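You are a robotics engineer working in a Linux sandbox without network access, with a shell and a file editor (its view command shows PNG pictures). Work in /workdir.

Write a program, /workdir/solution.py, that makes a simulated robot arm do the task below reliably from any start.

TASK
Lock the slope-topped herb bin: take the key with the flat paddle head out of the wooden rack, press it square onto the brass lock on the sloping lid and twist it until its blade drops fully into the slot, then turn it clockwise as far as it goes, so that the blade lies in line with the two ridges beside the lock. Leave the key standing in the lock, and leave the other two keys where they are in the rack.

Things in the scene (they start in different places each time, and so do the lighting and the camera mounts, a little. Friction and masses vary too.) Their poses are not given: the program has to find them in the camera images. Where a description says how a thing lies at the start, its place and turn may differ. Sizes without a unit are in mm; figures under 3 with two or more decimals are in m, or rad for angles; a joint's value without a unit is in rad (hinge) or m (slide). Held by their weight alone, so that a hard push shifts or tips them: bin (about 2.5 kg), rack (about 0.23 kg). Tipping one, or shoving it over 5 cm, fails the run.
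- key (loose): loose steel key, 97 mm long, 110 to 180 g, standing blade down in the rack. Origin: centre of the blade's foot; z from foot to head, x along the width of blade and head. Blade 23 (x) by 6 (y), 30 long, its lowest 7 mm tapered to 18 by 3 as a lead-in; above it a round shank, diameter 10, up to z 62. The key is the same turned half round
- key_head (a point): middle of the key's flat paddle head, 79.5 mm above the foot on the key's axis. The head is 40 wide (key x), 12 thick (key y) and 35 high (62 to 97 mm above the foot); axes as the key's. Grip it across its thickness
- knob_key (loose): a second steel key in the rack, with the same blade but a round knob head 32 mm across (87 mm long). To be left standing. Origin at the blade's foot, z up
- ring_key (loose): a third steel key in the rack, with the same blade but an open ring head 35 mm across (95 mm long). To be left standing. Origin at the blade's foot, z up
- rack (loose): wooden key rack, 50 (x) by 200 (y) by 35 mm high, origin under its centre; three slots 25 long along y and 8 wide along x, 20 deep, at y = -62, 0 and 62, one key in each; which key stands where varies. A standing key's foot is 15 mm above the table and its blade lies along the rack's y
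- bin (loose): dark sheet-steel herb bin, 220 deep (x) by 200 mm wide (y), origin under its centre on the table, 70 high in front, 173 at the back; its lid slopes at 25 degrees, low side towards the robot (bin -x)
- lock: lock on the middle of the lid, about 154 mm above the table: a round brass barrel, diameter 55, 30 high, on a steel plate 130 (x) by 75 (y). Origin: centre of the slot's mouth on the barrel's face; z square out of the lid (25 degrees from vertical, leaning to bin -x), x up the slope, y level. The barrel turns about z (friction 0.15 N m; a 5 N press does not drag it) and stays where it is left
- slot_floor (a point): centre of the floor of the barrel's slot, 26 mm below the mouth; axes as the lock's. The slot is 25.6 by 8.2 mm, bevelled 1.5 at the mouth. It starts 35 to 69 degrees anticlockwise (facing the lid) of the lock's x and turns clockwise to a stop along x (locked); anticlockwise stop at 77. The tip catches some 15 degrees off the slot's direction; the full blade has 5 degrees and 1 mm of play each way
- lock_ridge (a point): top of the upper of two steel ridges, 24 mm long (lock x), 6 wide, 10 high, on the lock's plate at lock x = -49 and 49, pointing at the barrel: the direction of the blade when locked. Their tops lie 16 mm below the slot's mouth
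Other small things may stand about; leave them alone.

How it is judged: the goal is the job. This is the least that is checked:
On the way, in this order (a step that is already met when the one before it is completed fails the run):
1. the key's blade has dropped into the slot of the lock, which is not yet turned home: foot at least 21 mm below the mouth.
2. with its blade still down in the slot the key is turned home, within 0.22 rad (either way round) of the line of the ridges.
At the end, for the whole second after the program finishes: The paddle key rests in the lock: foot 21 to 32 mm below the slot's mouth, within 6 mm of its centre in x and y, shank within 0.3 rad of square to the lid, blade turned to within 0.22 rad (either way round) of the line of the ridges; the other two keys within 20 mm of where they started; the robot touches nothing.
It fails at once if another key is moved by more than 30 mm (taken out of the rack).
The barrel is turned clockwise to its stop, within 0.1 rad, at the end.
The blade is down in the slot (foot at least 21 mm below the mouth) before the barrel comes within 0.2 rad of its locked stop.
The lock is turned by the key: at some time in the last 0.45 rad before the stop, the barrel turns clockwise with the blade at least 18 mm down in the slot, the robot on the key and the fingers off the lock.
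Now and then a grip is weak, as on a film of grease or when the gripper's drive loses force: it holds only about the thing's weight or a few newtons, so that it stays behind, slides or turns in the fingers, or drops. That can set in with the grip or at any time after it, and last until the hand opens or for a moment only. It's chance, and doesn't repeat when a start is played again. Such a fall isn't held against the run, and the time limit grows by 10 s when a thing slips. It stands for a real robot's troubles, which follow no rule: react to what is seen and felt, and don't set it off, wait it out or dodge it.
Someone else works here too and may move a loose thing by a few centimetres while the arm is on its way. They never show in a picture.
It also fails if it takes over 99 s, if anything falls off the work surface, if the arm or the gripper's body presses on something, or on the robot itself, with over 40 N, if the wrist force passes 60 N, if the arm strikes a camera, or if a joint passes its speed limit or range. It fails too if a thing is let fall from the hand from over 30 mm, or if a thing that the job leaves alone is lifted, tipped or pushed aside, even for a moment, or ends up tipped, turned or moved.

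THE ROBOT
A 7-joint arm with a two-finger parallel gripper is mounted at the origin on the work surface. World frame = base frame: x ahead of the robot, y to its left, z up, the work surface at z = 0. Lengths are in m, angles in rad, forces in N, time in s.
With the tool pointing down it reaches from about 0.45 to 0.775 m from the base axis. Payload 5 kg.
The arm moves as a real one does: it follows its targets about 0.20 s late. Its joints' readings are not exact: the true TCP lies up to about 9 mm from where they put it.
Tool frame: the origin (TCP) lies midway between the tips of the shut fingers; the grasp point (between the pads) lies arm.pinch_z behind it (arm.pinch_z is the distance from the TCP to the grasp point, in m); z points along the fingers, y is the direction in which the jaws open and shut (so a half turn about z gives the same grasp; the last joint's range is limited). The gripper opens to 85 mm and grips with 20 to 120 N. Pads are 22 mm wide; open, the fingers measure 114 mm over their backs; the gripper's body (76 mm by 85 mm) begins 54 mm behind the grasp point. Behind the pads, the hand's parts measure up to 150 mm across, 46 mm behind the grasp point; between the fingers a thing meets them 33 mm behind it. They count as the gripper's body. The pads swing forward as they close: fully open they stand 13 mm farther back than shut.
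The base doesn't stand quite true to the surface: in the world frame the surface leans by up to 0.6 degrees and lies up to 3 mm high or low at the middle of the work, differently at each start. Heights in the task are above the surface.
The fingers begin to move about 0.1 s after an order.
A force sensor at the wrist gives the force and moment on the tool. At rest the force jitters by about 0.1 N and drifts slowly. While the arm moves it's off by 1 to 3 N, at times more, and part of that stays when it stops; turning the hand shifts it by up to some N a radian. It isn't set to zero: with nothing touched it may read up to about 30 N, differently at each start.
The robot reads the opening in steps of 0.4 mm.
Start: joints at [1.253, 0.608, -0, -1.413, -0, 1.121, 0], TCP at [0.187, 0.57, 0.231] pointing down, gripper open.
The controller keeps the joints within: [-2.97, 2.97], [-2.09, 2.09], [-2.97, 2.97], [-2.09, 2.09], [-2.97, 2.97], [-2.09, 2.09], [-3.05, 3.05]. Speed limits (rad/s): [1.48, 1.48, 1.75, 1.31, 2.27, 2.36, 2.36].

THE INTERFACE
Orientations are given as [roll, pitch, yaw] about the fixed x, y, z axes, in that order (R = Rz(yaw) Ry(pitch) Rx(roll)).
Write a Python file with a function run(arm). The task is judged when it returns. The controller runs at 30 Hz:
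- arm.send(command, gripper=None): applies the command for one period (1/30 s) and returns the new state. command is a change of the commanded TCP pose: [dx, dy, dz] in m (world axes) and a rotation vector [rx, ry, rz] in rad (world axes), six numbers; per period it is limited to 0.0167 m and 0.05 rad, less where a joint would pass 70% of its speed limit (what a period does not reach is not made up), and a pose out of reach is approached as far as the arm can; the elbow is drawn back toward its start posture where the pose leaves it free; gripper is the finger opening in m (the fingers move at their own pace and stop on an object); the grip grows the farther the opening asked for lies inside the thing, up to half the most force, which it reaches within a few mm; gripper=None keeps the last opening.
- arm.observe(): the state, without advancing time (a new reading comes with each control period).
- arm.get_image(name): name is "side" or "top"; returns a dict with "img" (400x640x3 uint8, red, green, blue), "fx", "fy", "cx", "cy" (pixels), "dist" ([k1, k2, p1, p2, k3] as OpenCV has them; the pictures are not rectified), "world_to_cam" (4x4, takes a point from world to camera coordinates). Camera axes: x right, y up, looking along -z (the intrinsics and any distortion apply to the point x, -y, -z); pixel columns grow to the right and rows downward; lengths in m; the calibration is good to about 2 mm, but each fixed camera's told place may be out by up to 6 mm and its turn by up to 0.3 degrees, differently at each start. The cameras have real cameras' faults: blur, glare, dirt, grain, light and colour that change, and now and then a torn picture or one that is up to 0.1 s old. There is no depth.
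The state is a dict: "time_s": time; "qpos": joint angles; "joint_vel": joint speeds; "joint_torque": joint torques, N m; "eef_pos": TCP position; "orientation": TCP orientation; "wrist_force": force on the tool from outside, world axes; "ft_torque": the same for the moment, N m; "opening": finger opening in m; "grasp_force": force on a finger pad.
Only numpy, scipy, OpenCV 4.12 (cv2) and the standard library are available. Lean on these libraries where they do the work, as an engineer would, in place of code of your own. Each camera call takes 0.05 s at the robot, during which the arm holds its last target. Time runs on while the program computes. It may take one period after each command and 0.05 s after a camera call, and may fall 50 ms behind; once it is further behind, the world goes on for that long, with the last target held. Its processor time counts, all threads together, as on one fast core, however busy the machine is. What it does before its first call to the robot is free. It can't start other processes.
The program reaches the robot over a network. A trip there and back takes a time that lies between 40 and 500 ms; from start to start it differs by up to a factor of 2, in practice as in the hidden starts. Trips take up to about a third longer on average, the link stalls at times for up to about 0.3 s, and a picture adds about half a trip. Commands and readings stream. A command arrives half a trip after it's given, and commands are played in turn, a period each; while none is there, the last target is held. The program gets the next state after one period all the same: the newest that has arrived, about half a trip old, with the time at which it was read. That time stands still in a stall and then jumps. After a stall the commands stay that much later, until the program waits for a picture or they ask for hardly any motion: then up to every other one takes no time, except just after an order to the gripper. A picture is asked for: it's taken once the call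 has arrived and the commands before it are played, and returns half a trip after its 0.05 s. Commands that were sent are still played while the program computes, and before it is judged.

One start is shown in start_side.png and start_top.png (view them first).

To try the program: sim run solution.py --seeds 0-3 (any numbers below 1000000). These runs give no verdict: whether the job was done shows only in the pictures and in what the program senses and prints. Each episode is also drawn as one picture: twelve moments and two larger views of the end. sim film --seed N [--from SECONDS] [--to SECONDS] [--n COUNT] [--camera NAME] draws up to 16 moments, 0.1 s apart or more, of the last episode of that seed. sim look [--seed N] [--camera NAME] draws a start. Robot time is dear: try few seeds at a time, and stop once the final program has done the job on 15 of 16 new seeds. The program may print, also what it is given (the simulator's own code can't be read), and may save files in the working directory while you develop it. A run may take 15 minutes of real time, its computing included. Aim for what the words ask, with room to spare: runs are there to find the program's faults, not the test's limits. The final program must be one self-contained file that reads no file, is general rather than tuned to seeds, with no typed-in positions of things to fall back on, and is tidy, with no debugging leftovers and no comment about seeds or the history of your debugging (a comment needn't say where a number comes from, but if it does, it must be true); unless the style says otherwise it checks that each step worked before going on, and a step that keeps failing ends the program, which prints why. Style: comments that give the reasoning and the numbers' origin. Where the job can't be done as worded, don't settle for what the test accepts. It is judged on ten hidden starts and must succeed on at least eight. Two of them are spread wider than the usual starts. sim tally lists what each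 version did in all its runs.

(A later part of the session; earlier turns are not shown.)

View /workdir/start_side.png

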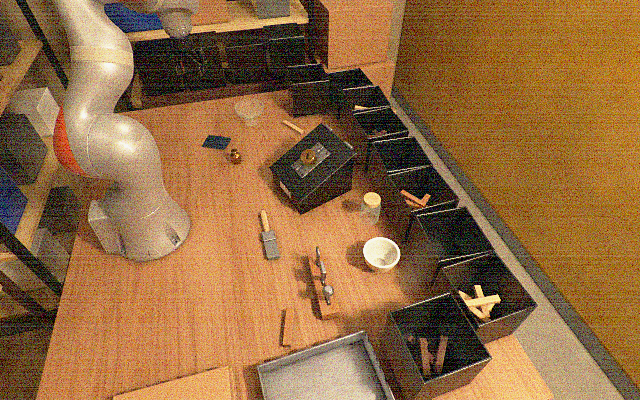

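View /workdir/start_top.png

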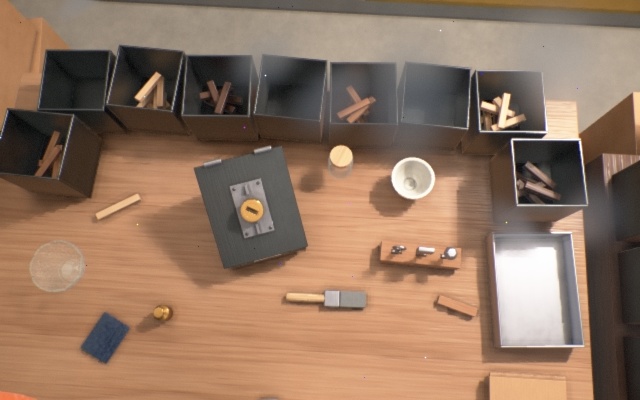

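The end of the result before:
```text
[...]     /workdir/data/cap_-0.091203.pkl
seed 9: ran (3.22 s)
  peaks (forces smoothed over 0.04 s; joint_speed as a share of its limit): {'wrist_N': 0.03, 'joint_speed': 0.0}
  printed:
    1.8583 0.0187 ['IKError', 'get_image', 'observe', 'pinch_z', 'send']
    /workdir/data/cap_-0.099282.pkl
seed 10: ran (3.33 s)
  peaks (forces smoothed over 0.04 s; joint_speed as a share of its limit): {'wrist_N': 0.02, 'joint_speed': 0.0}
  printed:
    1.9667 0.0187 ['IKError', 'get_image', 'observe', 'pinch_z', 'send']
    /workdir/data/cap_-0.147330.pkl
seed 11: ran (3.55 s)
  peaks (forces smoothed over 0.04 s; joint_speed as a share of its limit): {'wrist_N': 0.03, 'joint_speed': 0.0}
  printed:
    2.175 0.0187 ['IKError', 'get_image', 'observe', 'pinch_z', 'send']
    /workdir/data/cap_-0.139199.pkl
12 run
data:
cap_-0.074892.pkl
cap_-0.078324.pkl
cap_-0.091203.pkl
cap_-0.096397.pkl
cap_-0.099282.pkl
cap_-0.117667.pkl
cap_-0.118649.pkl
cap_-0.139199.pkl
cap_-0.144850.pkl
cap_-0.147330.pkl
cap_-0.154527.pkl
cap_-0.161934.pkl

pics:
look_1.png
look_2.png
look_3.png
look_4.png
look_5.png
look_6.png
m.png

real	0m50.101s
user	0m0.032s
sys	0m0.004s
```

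```bash
cd /workdir; i=0; for n in 118649 096397 078324 117667 154527 074892 144850 161934 091203 099282 147330 139199; do mv data/cap_-0.$n.pkl data/s$i.pkl; i=$((i+1)); done
python3 -c "
import cv2,numpy as np,pickle
D=[pickle.load(open(f'data/s{i}.pkl','rb')) for i in range(12)]
im=[d['top'][0]['img'][...,::-1] for d in D]
cv2.imwrite('pics/m.png',np.vstack([np.hstack(im[i:i+3]) for i in (0,3,6,9)]))
for d in D:
  for c in ('top','side'):
    print(np.linalg.inv(d[c][0]['world_to_cam'])[:3,3].round(3),d[c][0]['fx'],d[c][0]['dist'][0],end=' ')
  print()
"
```

View /workdir/pics/m.png

```text
[ 0.287 -0.136  1.285] 507.1111111111111 -0.0007 [ 0.343 -0.875  0.952] 366.73 -0.03283 
[ 0.279 -0.117  1.306] 507.1111111111111 -0.0007 [ 0.35  -0.854  0.971] 366.73 -0.03283 
[ 0.277 -0.111  1.31 ] 507.1111111111111 -0.0007 [ 0.338 -0.859  0.985] 366.73 -0.03283 
[ 0.28  -0.121  1.305] 507.1111111111111 -0.0007 [ 0.313 -0.848  0.947] 366.73 -0.03283 
[ 0.278 -0.128  1.31 ] 507.1111111111111 -0.0007 [ 0.363 -0.881  0.988] 366.73 -0.03283 
[ 0.28  -0.118  1.293] 507.1111111111111 -0.0007 [ 0.325 -0.866  0.966] 366.73 -0.03283 
[ 0.316 -0.135  1.3  ] 507.1111111111111 -0.0007 [ 0.35  -0.869  0.969] 366.73 -0.03283 
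[ 0.261 -0.137  1.287] 507.1111111111111 -0.0007 [ 0.321 -0.881  0.967] 366.73 -0.03283 
[ 0.304 -0.109  1.301] 507.1111111111111 -0.0007 [ 0.36  -0.866  0.994] 366.73 -0.03283 
[ 0.288 -0.114  1.309] 507.1111111111111 -0.0007 [ 0.363 -0.85   0.979] 366.73 -0.03283 
[ 0.315 -0.131  1.316] 507.1111111111111 -0.0007 [ 0.365 -0.853  0.991] 366.73 -0.03283 
[ 0.271 -0.122  1.31 ] 507.1111111111111 -0.0007 [ 0.346 -0.868  0.995] 366.73 -0.03283
```

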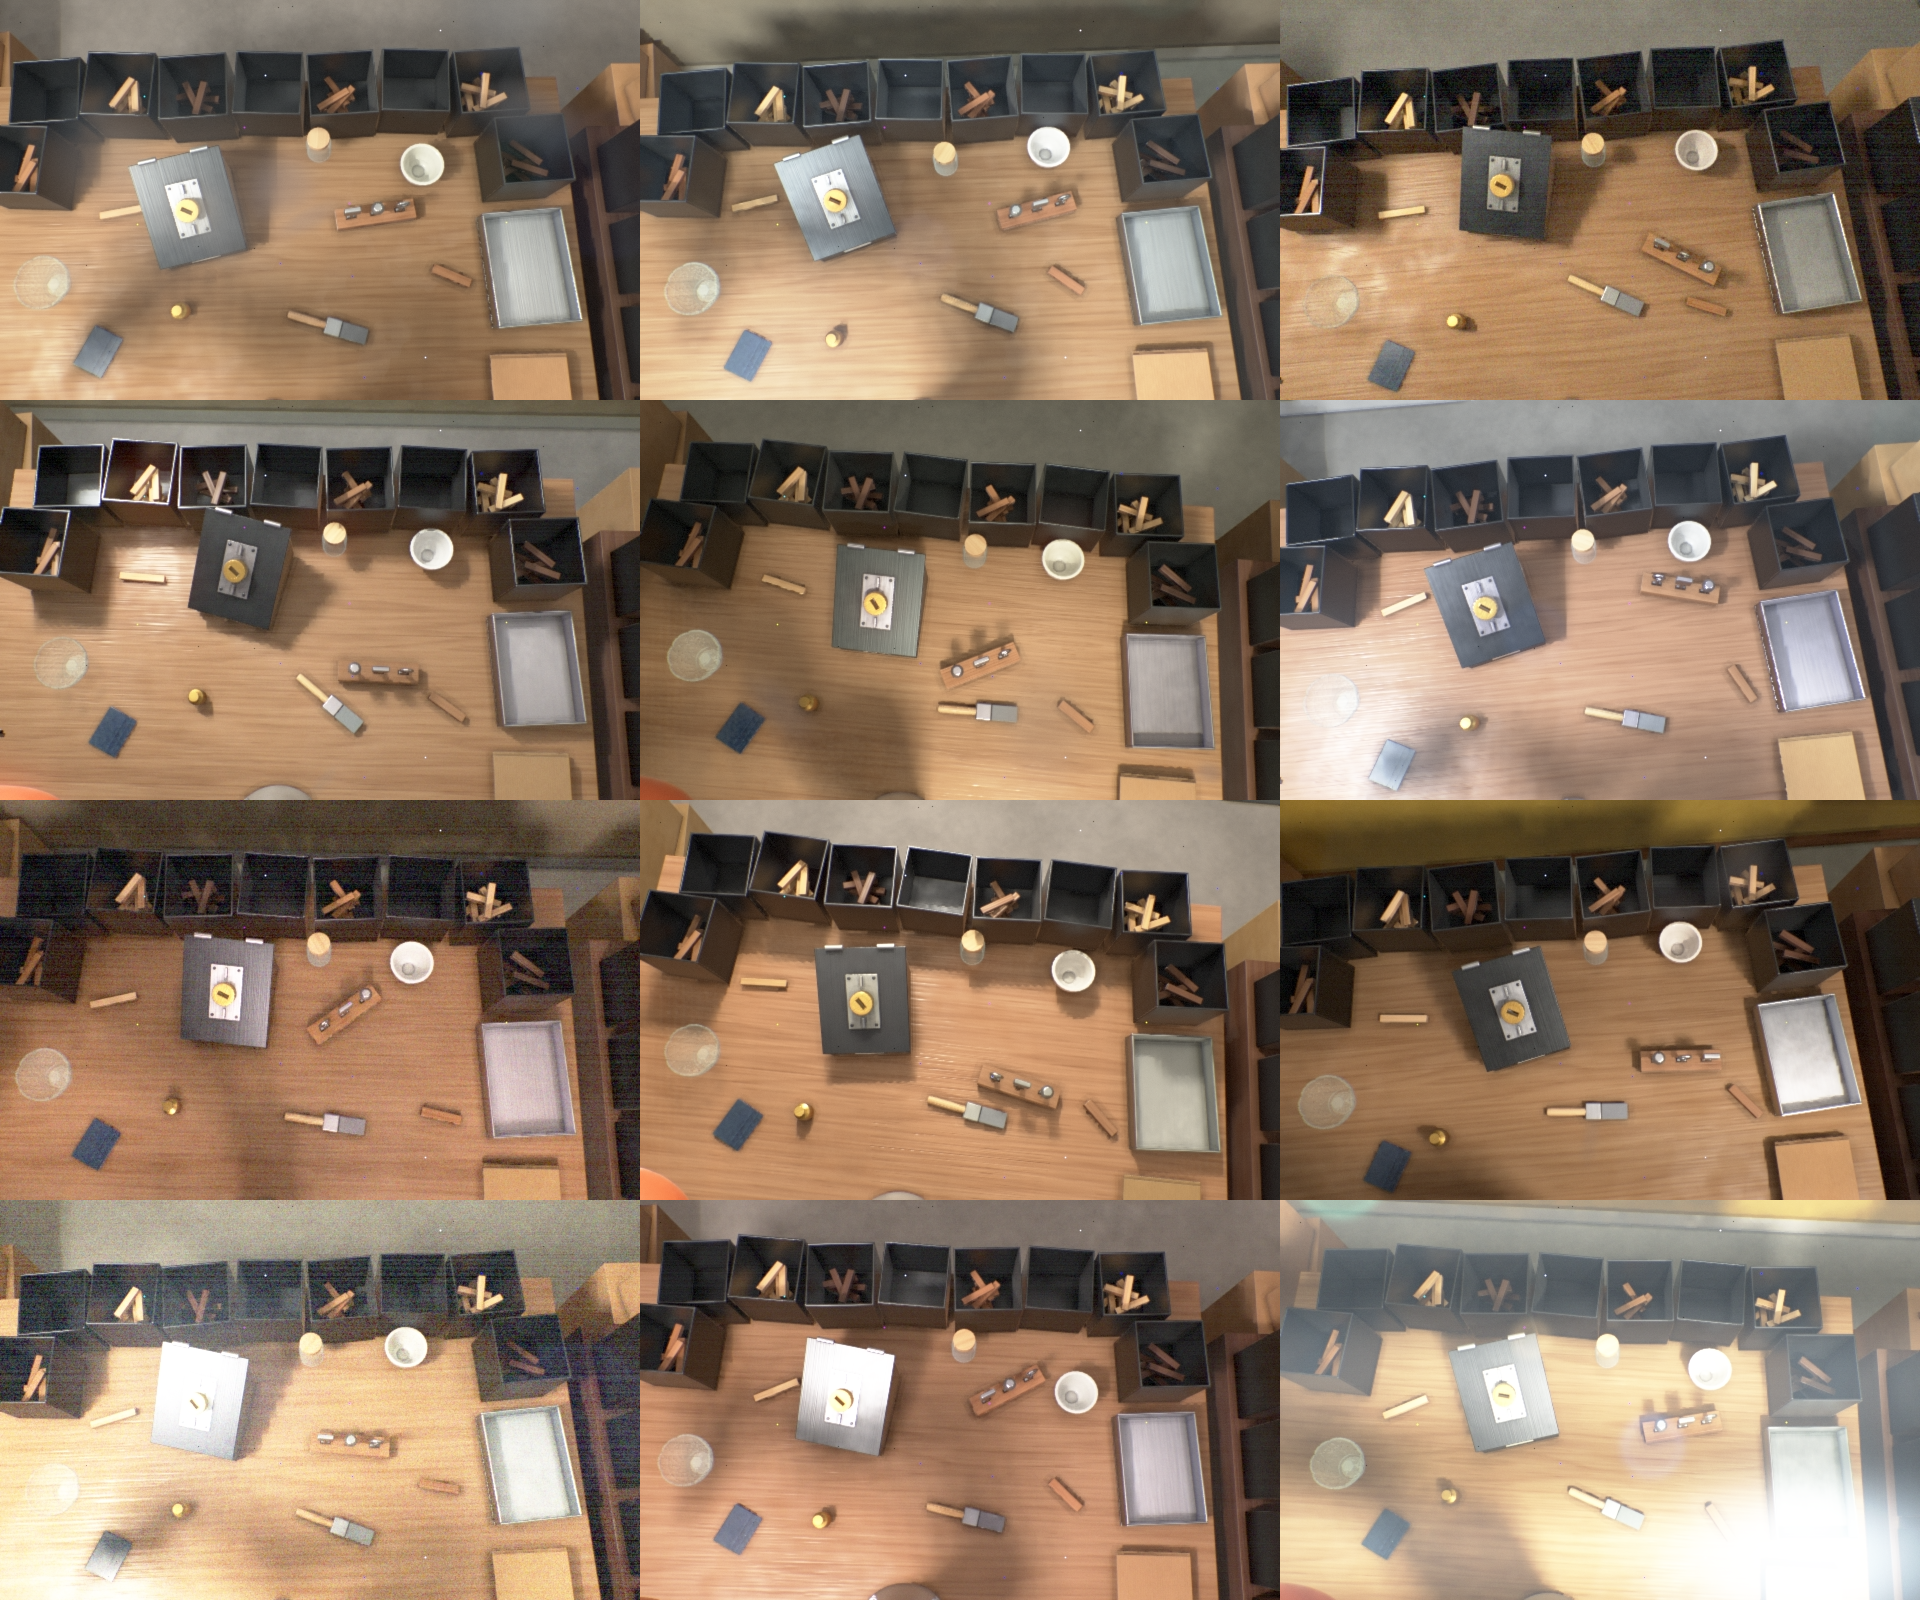

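```bash
cd /workdir; cat > dev/z.py <<'E'
import cv2,numpy as np,pickle
D=[pickle.load(open(f'data/s{i}.pkl','rb')) for i in range(12)]
L=[(188,210),(195,200),(220,184),(235,171),(236,204),(206,208),(224,195),(221,203),(232,212),(198,203),(202,202),(223,194)]
R=[(377,212),(398,208),(402,258),(378,272),(340,263),(401,186),(344,213),(380,287),(401,258),(351,242),(367,190),(402,222)]
def crop(d,c,r,k):
    im=np.mean([f['img'] for f in d['top']],0)[...,::-1].astype(np.uint8)
    return cv2.resize(im[c[1]-r[1]:c[1]+r[1],c[0]-r[0]:c[0]+r[0]],None,fx=k,fy=k,interpolation=cv2.INTER_CUBIC)
im=[crop(d,c,(40,40),6) for d,c in zip(D,L)]
cv2.imwrite('pics/m.png',np.vstack([np.hstack(im[i:i+4]) for i in (0,4,8)]))
im=[crop(d,c,(52,36),6) for d,c in zip(D,R)]
cv2.imwrite('pics/m2.png',np.vstack([np.hstack(im[i:i+3]) for i in (0,3,6,9)]))
E
python3 dev/z.py
```

View /workdir/pics/m.png

View /workdir/pics/m2.png

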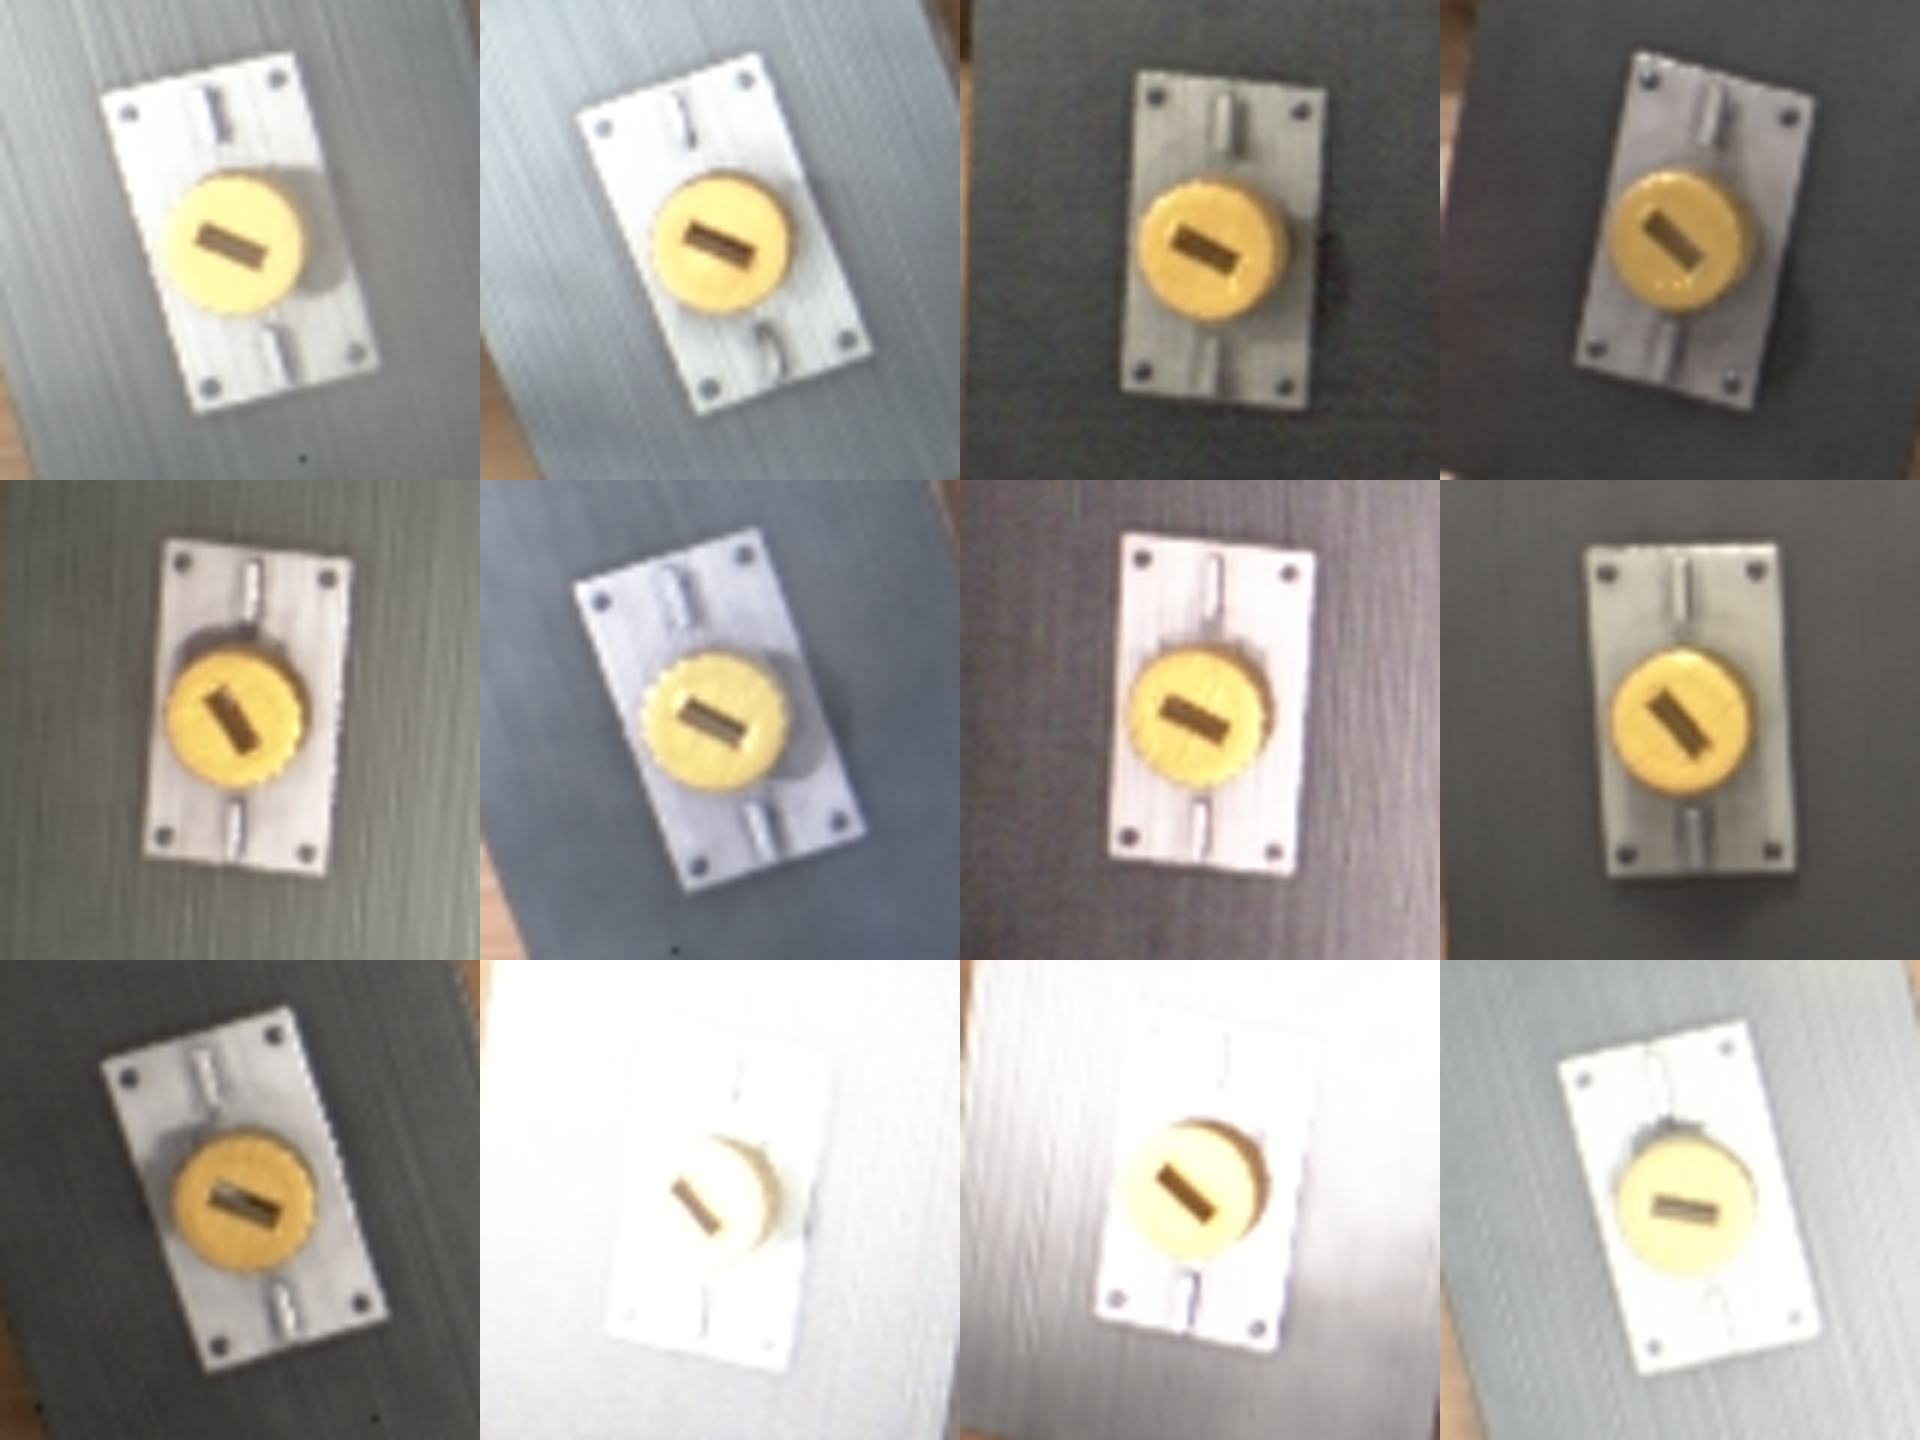

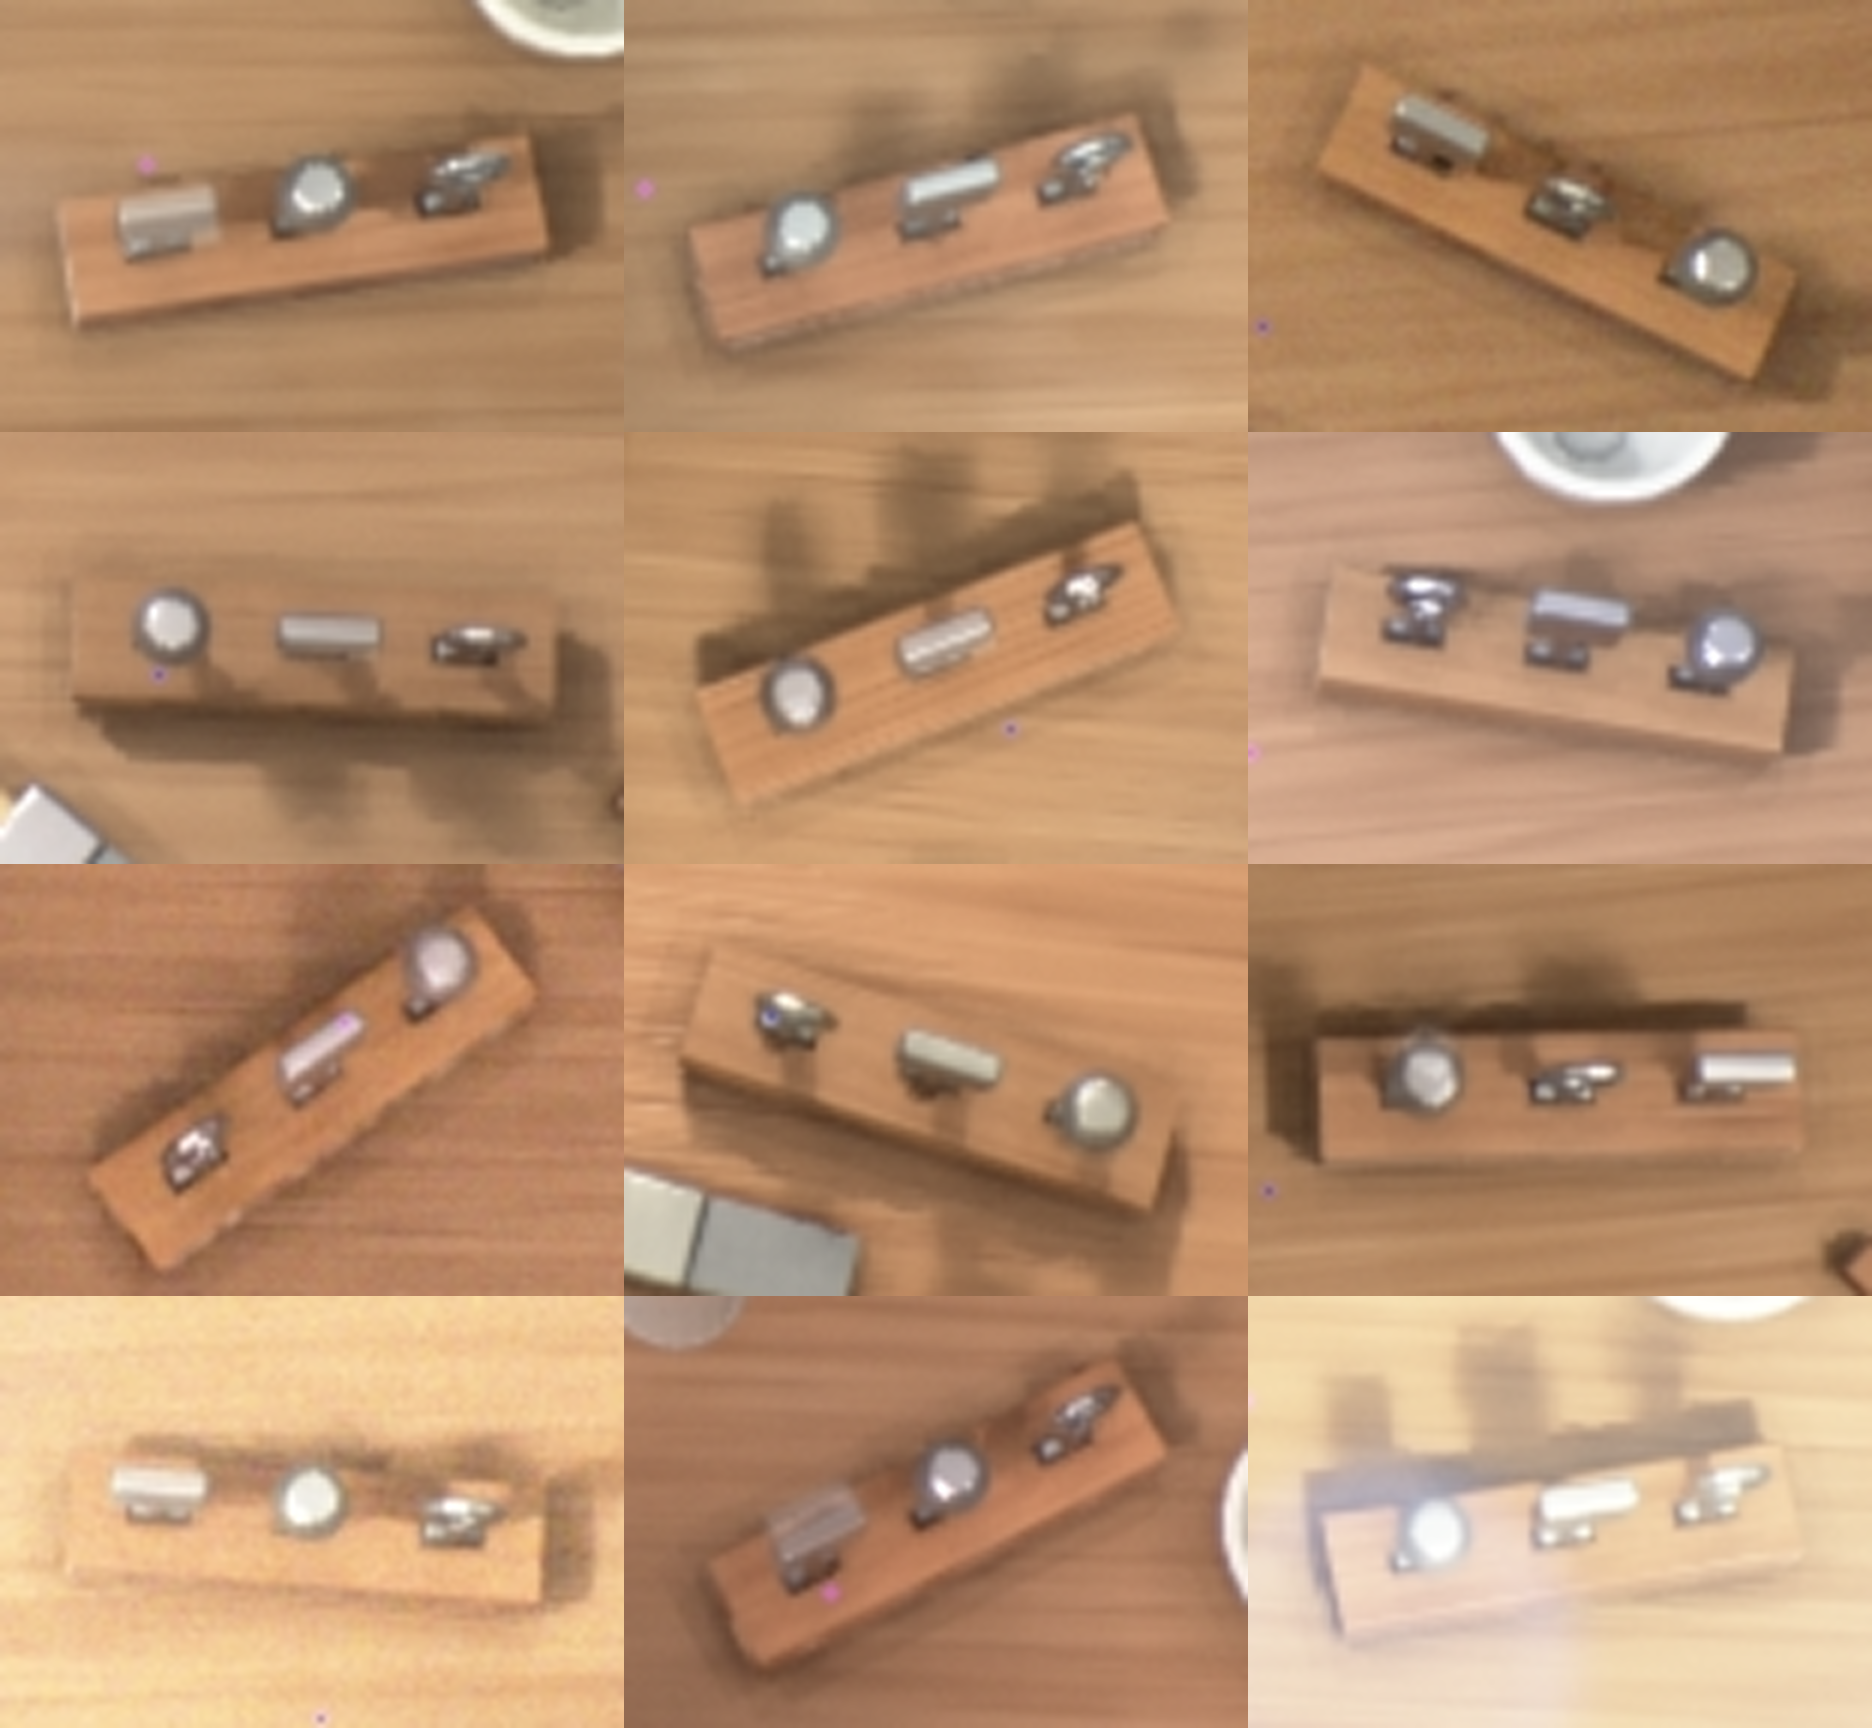

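```bash
cd /workdir; cat > dev/vis.py <<'E'
import itertools
import cv2
import numpy as np
from scipy.ndimage import map_coordinates
from scipy.optimize import minimize
from scipy.spatial.transform import Rotation

cv2.setNumThreads(1)
MM = 1e-3
SLOPE = np.radians(25)
LOCK_HEIGHT = 154 * MM
SLOT_YS = np.array([-62, 0, 62]) * MM


def rot(axis, angle):
    return Rotation.from_euler(axis, angle).as_matrix()


def lock_axes(yaw):
    return rot("z", yaw) @ rot("y", -SLOPE)


class View:
    """A picture (the median of some frames) with its camera model."""

    def __init__(self, frames):
        f = frames[0]
        self.focal = np.array([f["fx"], f["fy"]])
        self.centre = np.array([f["cx"], f["cy"]])
        self.dist = np.asarray(f["dist"], float)
        to_cam = np.diag([1.0, -1.0, -1.0]) @ np.asarray(f["world_to_cam"])[:3]
        self.R, self.t = to_cam[:, :3], to_cam[:, 3]
        self.eye = -self.R.T @ self.t
        stack = np.array([g["img"] for g in frames], np.float32)
        if len(stack) > 2:
            self.img = (stack.sum(0) - stack.max(0) - stack.min(0)) / (len(stack) - 2)
        else:
            self.img = stack.mean(0)
        self._tensor = self._grey = None

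    def project(self, points):
        c = np.asarray(points) @ self.R.T + self.t
        x, y = c[..., 0] / c[..., 2], c[..., 1] / c[..., 2]
        k1, k2, p1, p2, k3 = self.dist
        r2 = x * x + y * y
        k = 1 + r2 * (k1 + r2 * (k2 + r2 * k3))
        u = x * k + 2 * p1 * x * y + p2 * (r2 + 2 * x * x)
        v = y * k + 2 * p2 * x * y + p1 * (r2 + 2 * y * y)
        return np.stack([u, v], -1) * self.focal + self.centre

    @property
    def tensor(self):
        if self._tensor is None:
            smooth = np.sqrt(cv2.GaussianBlur(self.img, (0, 0), 0.8) + 8)
            gx = cv2.Scharr(smooth, cv2.CV_32F, 1, 0) / 32
            gy = cv2.Scharr(smooth, cv2.CV_32F, 0, 1) / 32
            xx, xy, yy = (gx * gx).sum(2), (gx * gy).sum(2), (gy * gy).sum(2)
            size = np.sqrt(xx + yy)
            knee = 0.25 + 2 * np.median(size[::4, ::4])
            w = 1 / (size * (size + knee) + 1e-6)
            self._tensor = ((xx - yy) * w, 2 * xy * w)
        return self._tensor

    @property
    def grey(self):
        if self._grey is None:
            s = cv2.GaussianBlur(self.img, (0, 0), 0.7)
            warm = (s[..., 0] - s[..., 2]) / (s[..., 0] + s[..., 2] + 20)
            around = cv2.medianBlur(np.uint8(np.clip(warm * 400, 0, 255)), 31) / np.float32(400)
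            self._grey = np.clip((around - warm) / (around + 0.04), -0.2, 0.7)
        return self._grey


def sample(image, uv):
    return map_coordinates(image, [uv[..., 1], uv[..., 0]], order=1, mode="constant")


def segment(a, b, n):
    a, b = np.array(a, float) * MM, np.array(b, float) * MM
    s = (np.arange(n)[:, None] + 0.5) / n
    return np.hstack([a + s * (b - a), np.tile((b - a) / np.linalg.norm(b - a), (n, 1))])


def rectangle(x0, x1, y0, y1, z, nx, ny):
    return np.vstack([segment((x0, y, z), (x1, y, z), nx) for y in (y0, y1)]
                     + [segment((x, y0, z), (x, y1, z), ny) for x in (x0, x1)])


def circle(radius, z, n):
    a = np.arange(n) * 2 * np.pi / n
    c, s, o = np.cos(a), np.sin(a), np.zeros(n)
    return np.stack([radius * MM * c, radius * MM * s, o + z * MM, -s, c, o], 1)


def place(edges, R, origin):
    return np.hstack([edges[:, :3] @ R.T + origin, edges[:, 3:] @ R.T])


def edge_pixels(view, edges):
    uv = view.project(edges[:, :3])
    d = view.project(edges[:, :3] + MM * edges[:, 3:]) - uv
    return uv, 2 * np.arctan2(d[:, 0], -d[:, 1])


def edge_support(view, edges):
    uv, twice = edge_pixels(view, edges)
    a, b = view.tensor
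    return np.maximum(sample(a, uv) * np.cos(twice) + sample(b, uv) * np.sin(twice), 0)


LOCK_EDGES = np.vstack([rectangle(-122, 122, -101, 101, -30, 14, 12),
                        rectangle(-65, 65, -37.5, 37.5, -26, 10, 6),
                        circle(27, 0, 24)])
RACK_EDGES = rectangle(-25, 25, -100, 100, 35, 5, 18)


def bin_edges(pose):
    return place(LOCK_EDGES, lock_axes(pose[2]), (pose[0], pose[1], LOCK_HEIGHT))


def rack_edges(pose):
    return place(RACK_EDGES, rot("z", pose[2]), (pose[0], pose[1], 0))


BINS = 8
def direction_maps(view):
    a, b = view.tensor
    angles = np.arange(BINS) * 2 * np.pi / BINS
    return [cv2.blur(cv2.dilate(np.maximum(a * np.float32(np.cos(t)) + b * np.float32(np.sin(t)), 0), np.ones((3, 3))), (3, 3)) for t in angles]


def scan(view, maps, features, box, yaws, height, keep):
    """features(pose) -> uv, layer, weight"""
    pad, tile, step = 120, 0.12, 0.005
    stack = np.pad(np.array(maps, np.float32), ((0, 0), (pad, pad), (pad, pad)))
    _, h, w = stack.shape
    flat = stack.ravel()
    d = np.arange(-tile / 2, tile / 2, step) + step / 2
    found = []
    nx, ny = (int(np.ceil((hi - lo) / tile - 1e-6)) for lo, hi in box)
    for i, j in itertools.product(range(nx), range(ny)):
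        x, y = np.mean(box[0]) + (i - (nx - 1) / 2) * tile, np.mean(box[1]) + (j - (ny - 1) / 2) * tile
        grid = np.stack(np.meshgrid(x + d, y + d, [height]), -1).reshape(-1, 3)
        shift = np.rint(view.project(grid) - view.project([x, y, height])).astype(int)
        shift = shift[:, 1] * w + shift[:, 0]
        best = (-np.inf, None)
        for yaw in yaws:
            uv, layer, weight = features((x, y, yaw))
            uv = np.rint(uv).astype(int) + pad
            score = flat.take(shift[:, None] + (layer * h + uv[:, 1]) * w + uv[:, 0], mode="clip") @ weight
            k = score.argmax()
            if score[k] > best[0]:
                best = (score[k], np.array([grid[k, 0], grid[k, 1], yaw]))
        found.append(best)
    return [pose for _, pose in sorted(found, key=lambda f: -f[0])[:keep]]


def edge_features(view, edges):
    uv, twice = edge_pixels(view, edges)
    layer = np.rint(twice * BINS / (2 * np.pi)).astype(int) % BINS
    return uv, layer, np.full(len(uv), 1 / len(uv), np.float32)


def climb(score, start, steps):
    steps = np.array(steps, float)
    simplex = np.vstack([np.zeros(len(steps)), np.eye(len(steps))])
    r = minimize(lambda u: -score(start + u * steps), simplex[0], method="Nelder-Mead",
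                 options=dict(initial_simplex=simplex, xatol=0.05, fatol=1e-3, maxfev=60 * len(steps)))
    return -r.fun, start + r.x * steps


WORK_AREA = ((0.36, 0.84), (-0.54, 0.54))


def find_bin(view, box=WORK_AREA, yaws=np.radians(np.arange(-60, 61, 4))):
    starts = scan(view, direction_maps(view), lambda p: edge_features(view, bin_edges(p)), box, yaws, LOCK_HEIGHT, 3)
    fits = [climb(lambda p: edge_support(view, bin_edges(p)).mean(), s, (2 * MM, 2 * MM, 0.02)) for s in starts]
    return sorted(fits, key=lambda f: -f[0])


def rack_features(view, pose):
    R, o = rot("z", pose[2]), np.array([pose[0], pose[1], 0])
    keys = np.array([(0, y + dy, z) for y in SLOT_YS for dy in (-8 * MM, 0, 8 * MM) for z in (0.05, 0.08, 0.1)])
    wood = np.array([(x, y, 0.035) for x in (-0.015, 0, 0.015) for y in (-0.095, -0.031, 0.031, 0.095)]
                    + [(x, y, 0.06) for x in (-0.028, 0.028) for y in np.linspace(-0.08, 0.08, 6)])
    uv, layer, weight = edge_features(view, rack_edges(pose))
    return (np.vstack([uv, view.project(np.vstack([keys, wood]) @ R.T + o)]),
            np.r_[layer, np.full(len(keys), BINS), np.full(len(wood), BINS + 1)],
            np.r_[weight, np.full(len(keys), 1.5 / len(keys)), np.full(len(wood), -1.5 / len(wood))].astype(np.float32))


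def find_rack(view, box=WORK_AREA, yaws=np.radians(np.arange(-90, 90, 5))):
    g = cv2.blur(view.grey, (3, 3))
    starts = scan(view, direction_maps(view) + [g, np.abs(g)], lambda p: rack_features(view, p), box, yaws, 0.05, 3)
    fits = [climb(lambda p: edge_support(view, rack_edges(p)).mean(), s, (2 * MM, 2 * MM, 0.02)) for s in starts]
    return fits
E
cat > dev/t1.py <<'E'
import sys,pickle,time;sys.path.insert(0,'dev')
from vis import *
out=[];G=[];res=[]
for i in range(12):
    d=pickle.load(open(f'data/s{i}.pkl','rb'))
    t=time.process_time();v=View(d['top'][:3]);b=find_bin(v);t1=time.process_time();r=find_rack(v);t2=time.process_time()
    print(i,'%.2f %.2f'%(t1-t,t2-t1),[(round(s,2),p.round(3).tolist()) for s,p in b][:2],[(round(s,2),p.round(3).tolist()) for s,p in r][:2])
    res.append((b[0][1],r[0][1]))
    s=View(d['side'])
    row=[]
    for vv in (v,s):
      for e,c in((bin_edges(b[0][1]),(*b[0][1][:2],.13)),(rack_edges(r[0][1]),(*r[0][1][:2],.05))):
        K=3 if vv is v else 5; h=225//K
        u=vv.project(np.array(c)).astype(int)-h
        im=cv2.resize(np.pad(vv.img,((50,50),(50,50),(0,0)))[u[1]+50:u[1]+50+2*h,u[0]+50:u[0]+50+2*h,::-1].astype(np.uint8),None,fx=K,fy=K,interpolation=cv2.INTER_CUBIC)
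        for p in vv.project(e[:,:3]): cv2.circle(im,tuple(np.rint((p-u+.5)*K-.5).astype(int).tolist()),1,(0,255,0),-1)
        row.append(im)
    out.append(np.hstack(row))
pickle.dump(res,open('data/res.pk','wb'))
cv2.imwrite('pics/m.png',np.vstack([out[i] for i in (2,5,6,9)]))
E
python3 dev/t1.py
```

View /workdir/pics/m.png

```text
0 1.76 1.05 [(np.float64(0.49), [0.558, 0.185, 0.235]), (np.float64(0.49), [0.558, 0.185, 0.236])] [(np.float64(0.57), [0.567, -0.258, 0.126]), (np.float64(0.36), [0.575, -0.326, 0.1])]
1 0.67 1.19 [(np.float64(0.57), [0.58, 0.186, 0.318]), (np.float64(0.57), [0.58, 0.186, 0.318])] [(np.float64(0.54), [0.567, -0.303, 0.229]), (np.float64(0.54), [0.567, -0.303, 0.229])]
2 0.88 0.81 [(np.float64(0.51), [0.636, 0.109, -0.198]), (np.float64(0.31), [0.823, 0.309, -0.115])] [(np.float64(0.47), [0.438, -0.314, -0.553]), (np.float64(0.28), [0.361, -0.125, -0.516])]
3 0.59 0.87 [(np.float64(0.56), [0.621, 0.111, -0.232]), (np.float64(0.34), [0.808, 0.306, -0.117])] [(np.float64(0.36), [0.403, -0.241, -0.006]), (np.float64(0.24), [0.404, -0.167, -0.053])]
4 0.64 0.86 [(np.float64(0.61), [0.55, 0.103, -0.031]), (np.float64(0.28), [0.809, 0.13, -0.025])] [(np.float64(0.54), [0.442, -0.157, 0.457]), (np.float64(0.39), [0.465, -0.206, 0.45])]
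5 0.59 0.82 [(np.float64(0.56), [0.573, 0.146, 0.212]), (np.float64(0.27), [0.815, 0.324, 0.039])] [(np.float64(0.47), [0.609, -0.329, -0.263]), (np.float64(0.29), [0.624, -0.27, -0.237])]
6 0.66 1.43 [(np.float64(0.54), [0.588, 0.105, -0.084]), (np.float64(0.54), [0.588, 0.105, -0.083])] [(np.float64(0.51), [0.573, -0.182, 0.655]), (np.float64(0.51), [0.573, -0.182, 0.656])]
7 0.91 1.34 [(np.float64(0.6), [0.54, 0.134, 0.13]), (np.float64(0.35), [0.809, 0.127, 0.066])] [(np.float64(0.47), [0.399, -0.256, -0.215]), (np.float64(0.35), [0.387, -0.31, -0.197])]
8 0.77 0.79 [(np.float64(0.57), [0.562, 0.073, 0.215]), (np.float64(0.57), [0.562, 0.073, 0.215])] [(np.float64(0.58), [0.43, -0.321, -0.065]), (np.float64(0.42), [0.433, -0.267, -0.072])]
9 0.61 0.89 [(np.float64(0.27), [0.814, -0.48, 0.001]), (np.float64(0.24), [0.815, -0.182, 0.025])] [(np.float64(0.38), [0.497, -0.184, -0.11]), (np.float64(0.38), [0.497, -0.184, -0.11])]
10 0.60 0.77 [(np.float64(0.45), [0.545, 0.161, -0.182]), (np.float64(0.29), [0.808, 0.128, 0.036])] [(np.float64(0.51), [0.613, -0.241, 0.504]), (np.float64(0.2), [0.59, -0.184, 0.41])]
11 0.56 1.14 [(np.float64(0.58), [0.566, 0.13, 0.286]), (np.float64(0.22), [0.617, 0.148, 0.314])] [(np.float64(0.52), [0.541, -0.31, 0.211]), (np.float64(0.35), [0.529, -0.257, 0.224])]
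```

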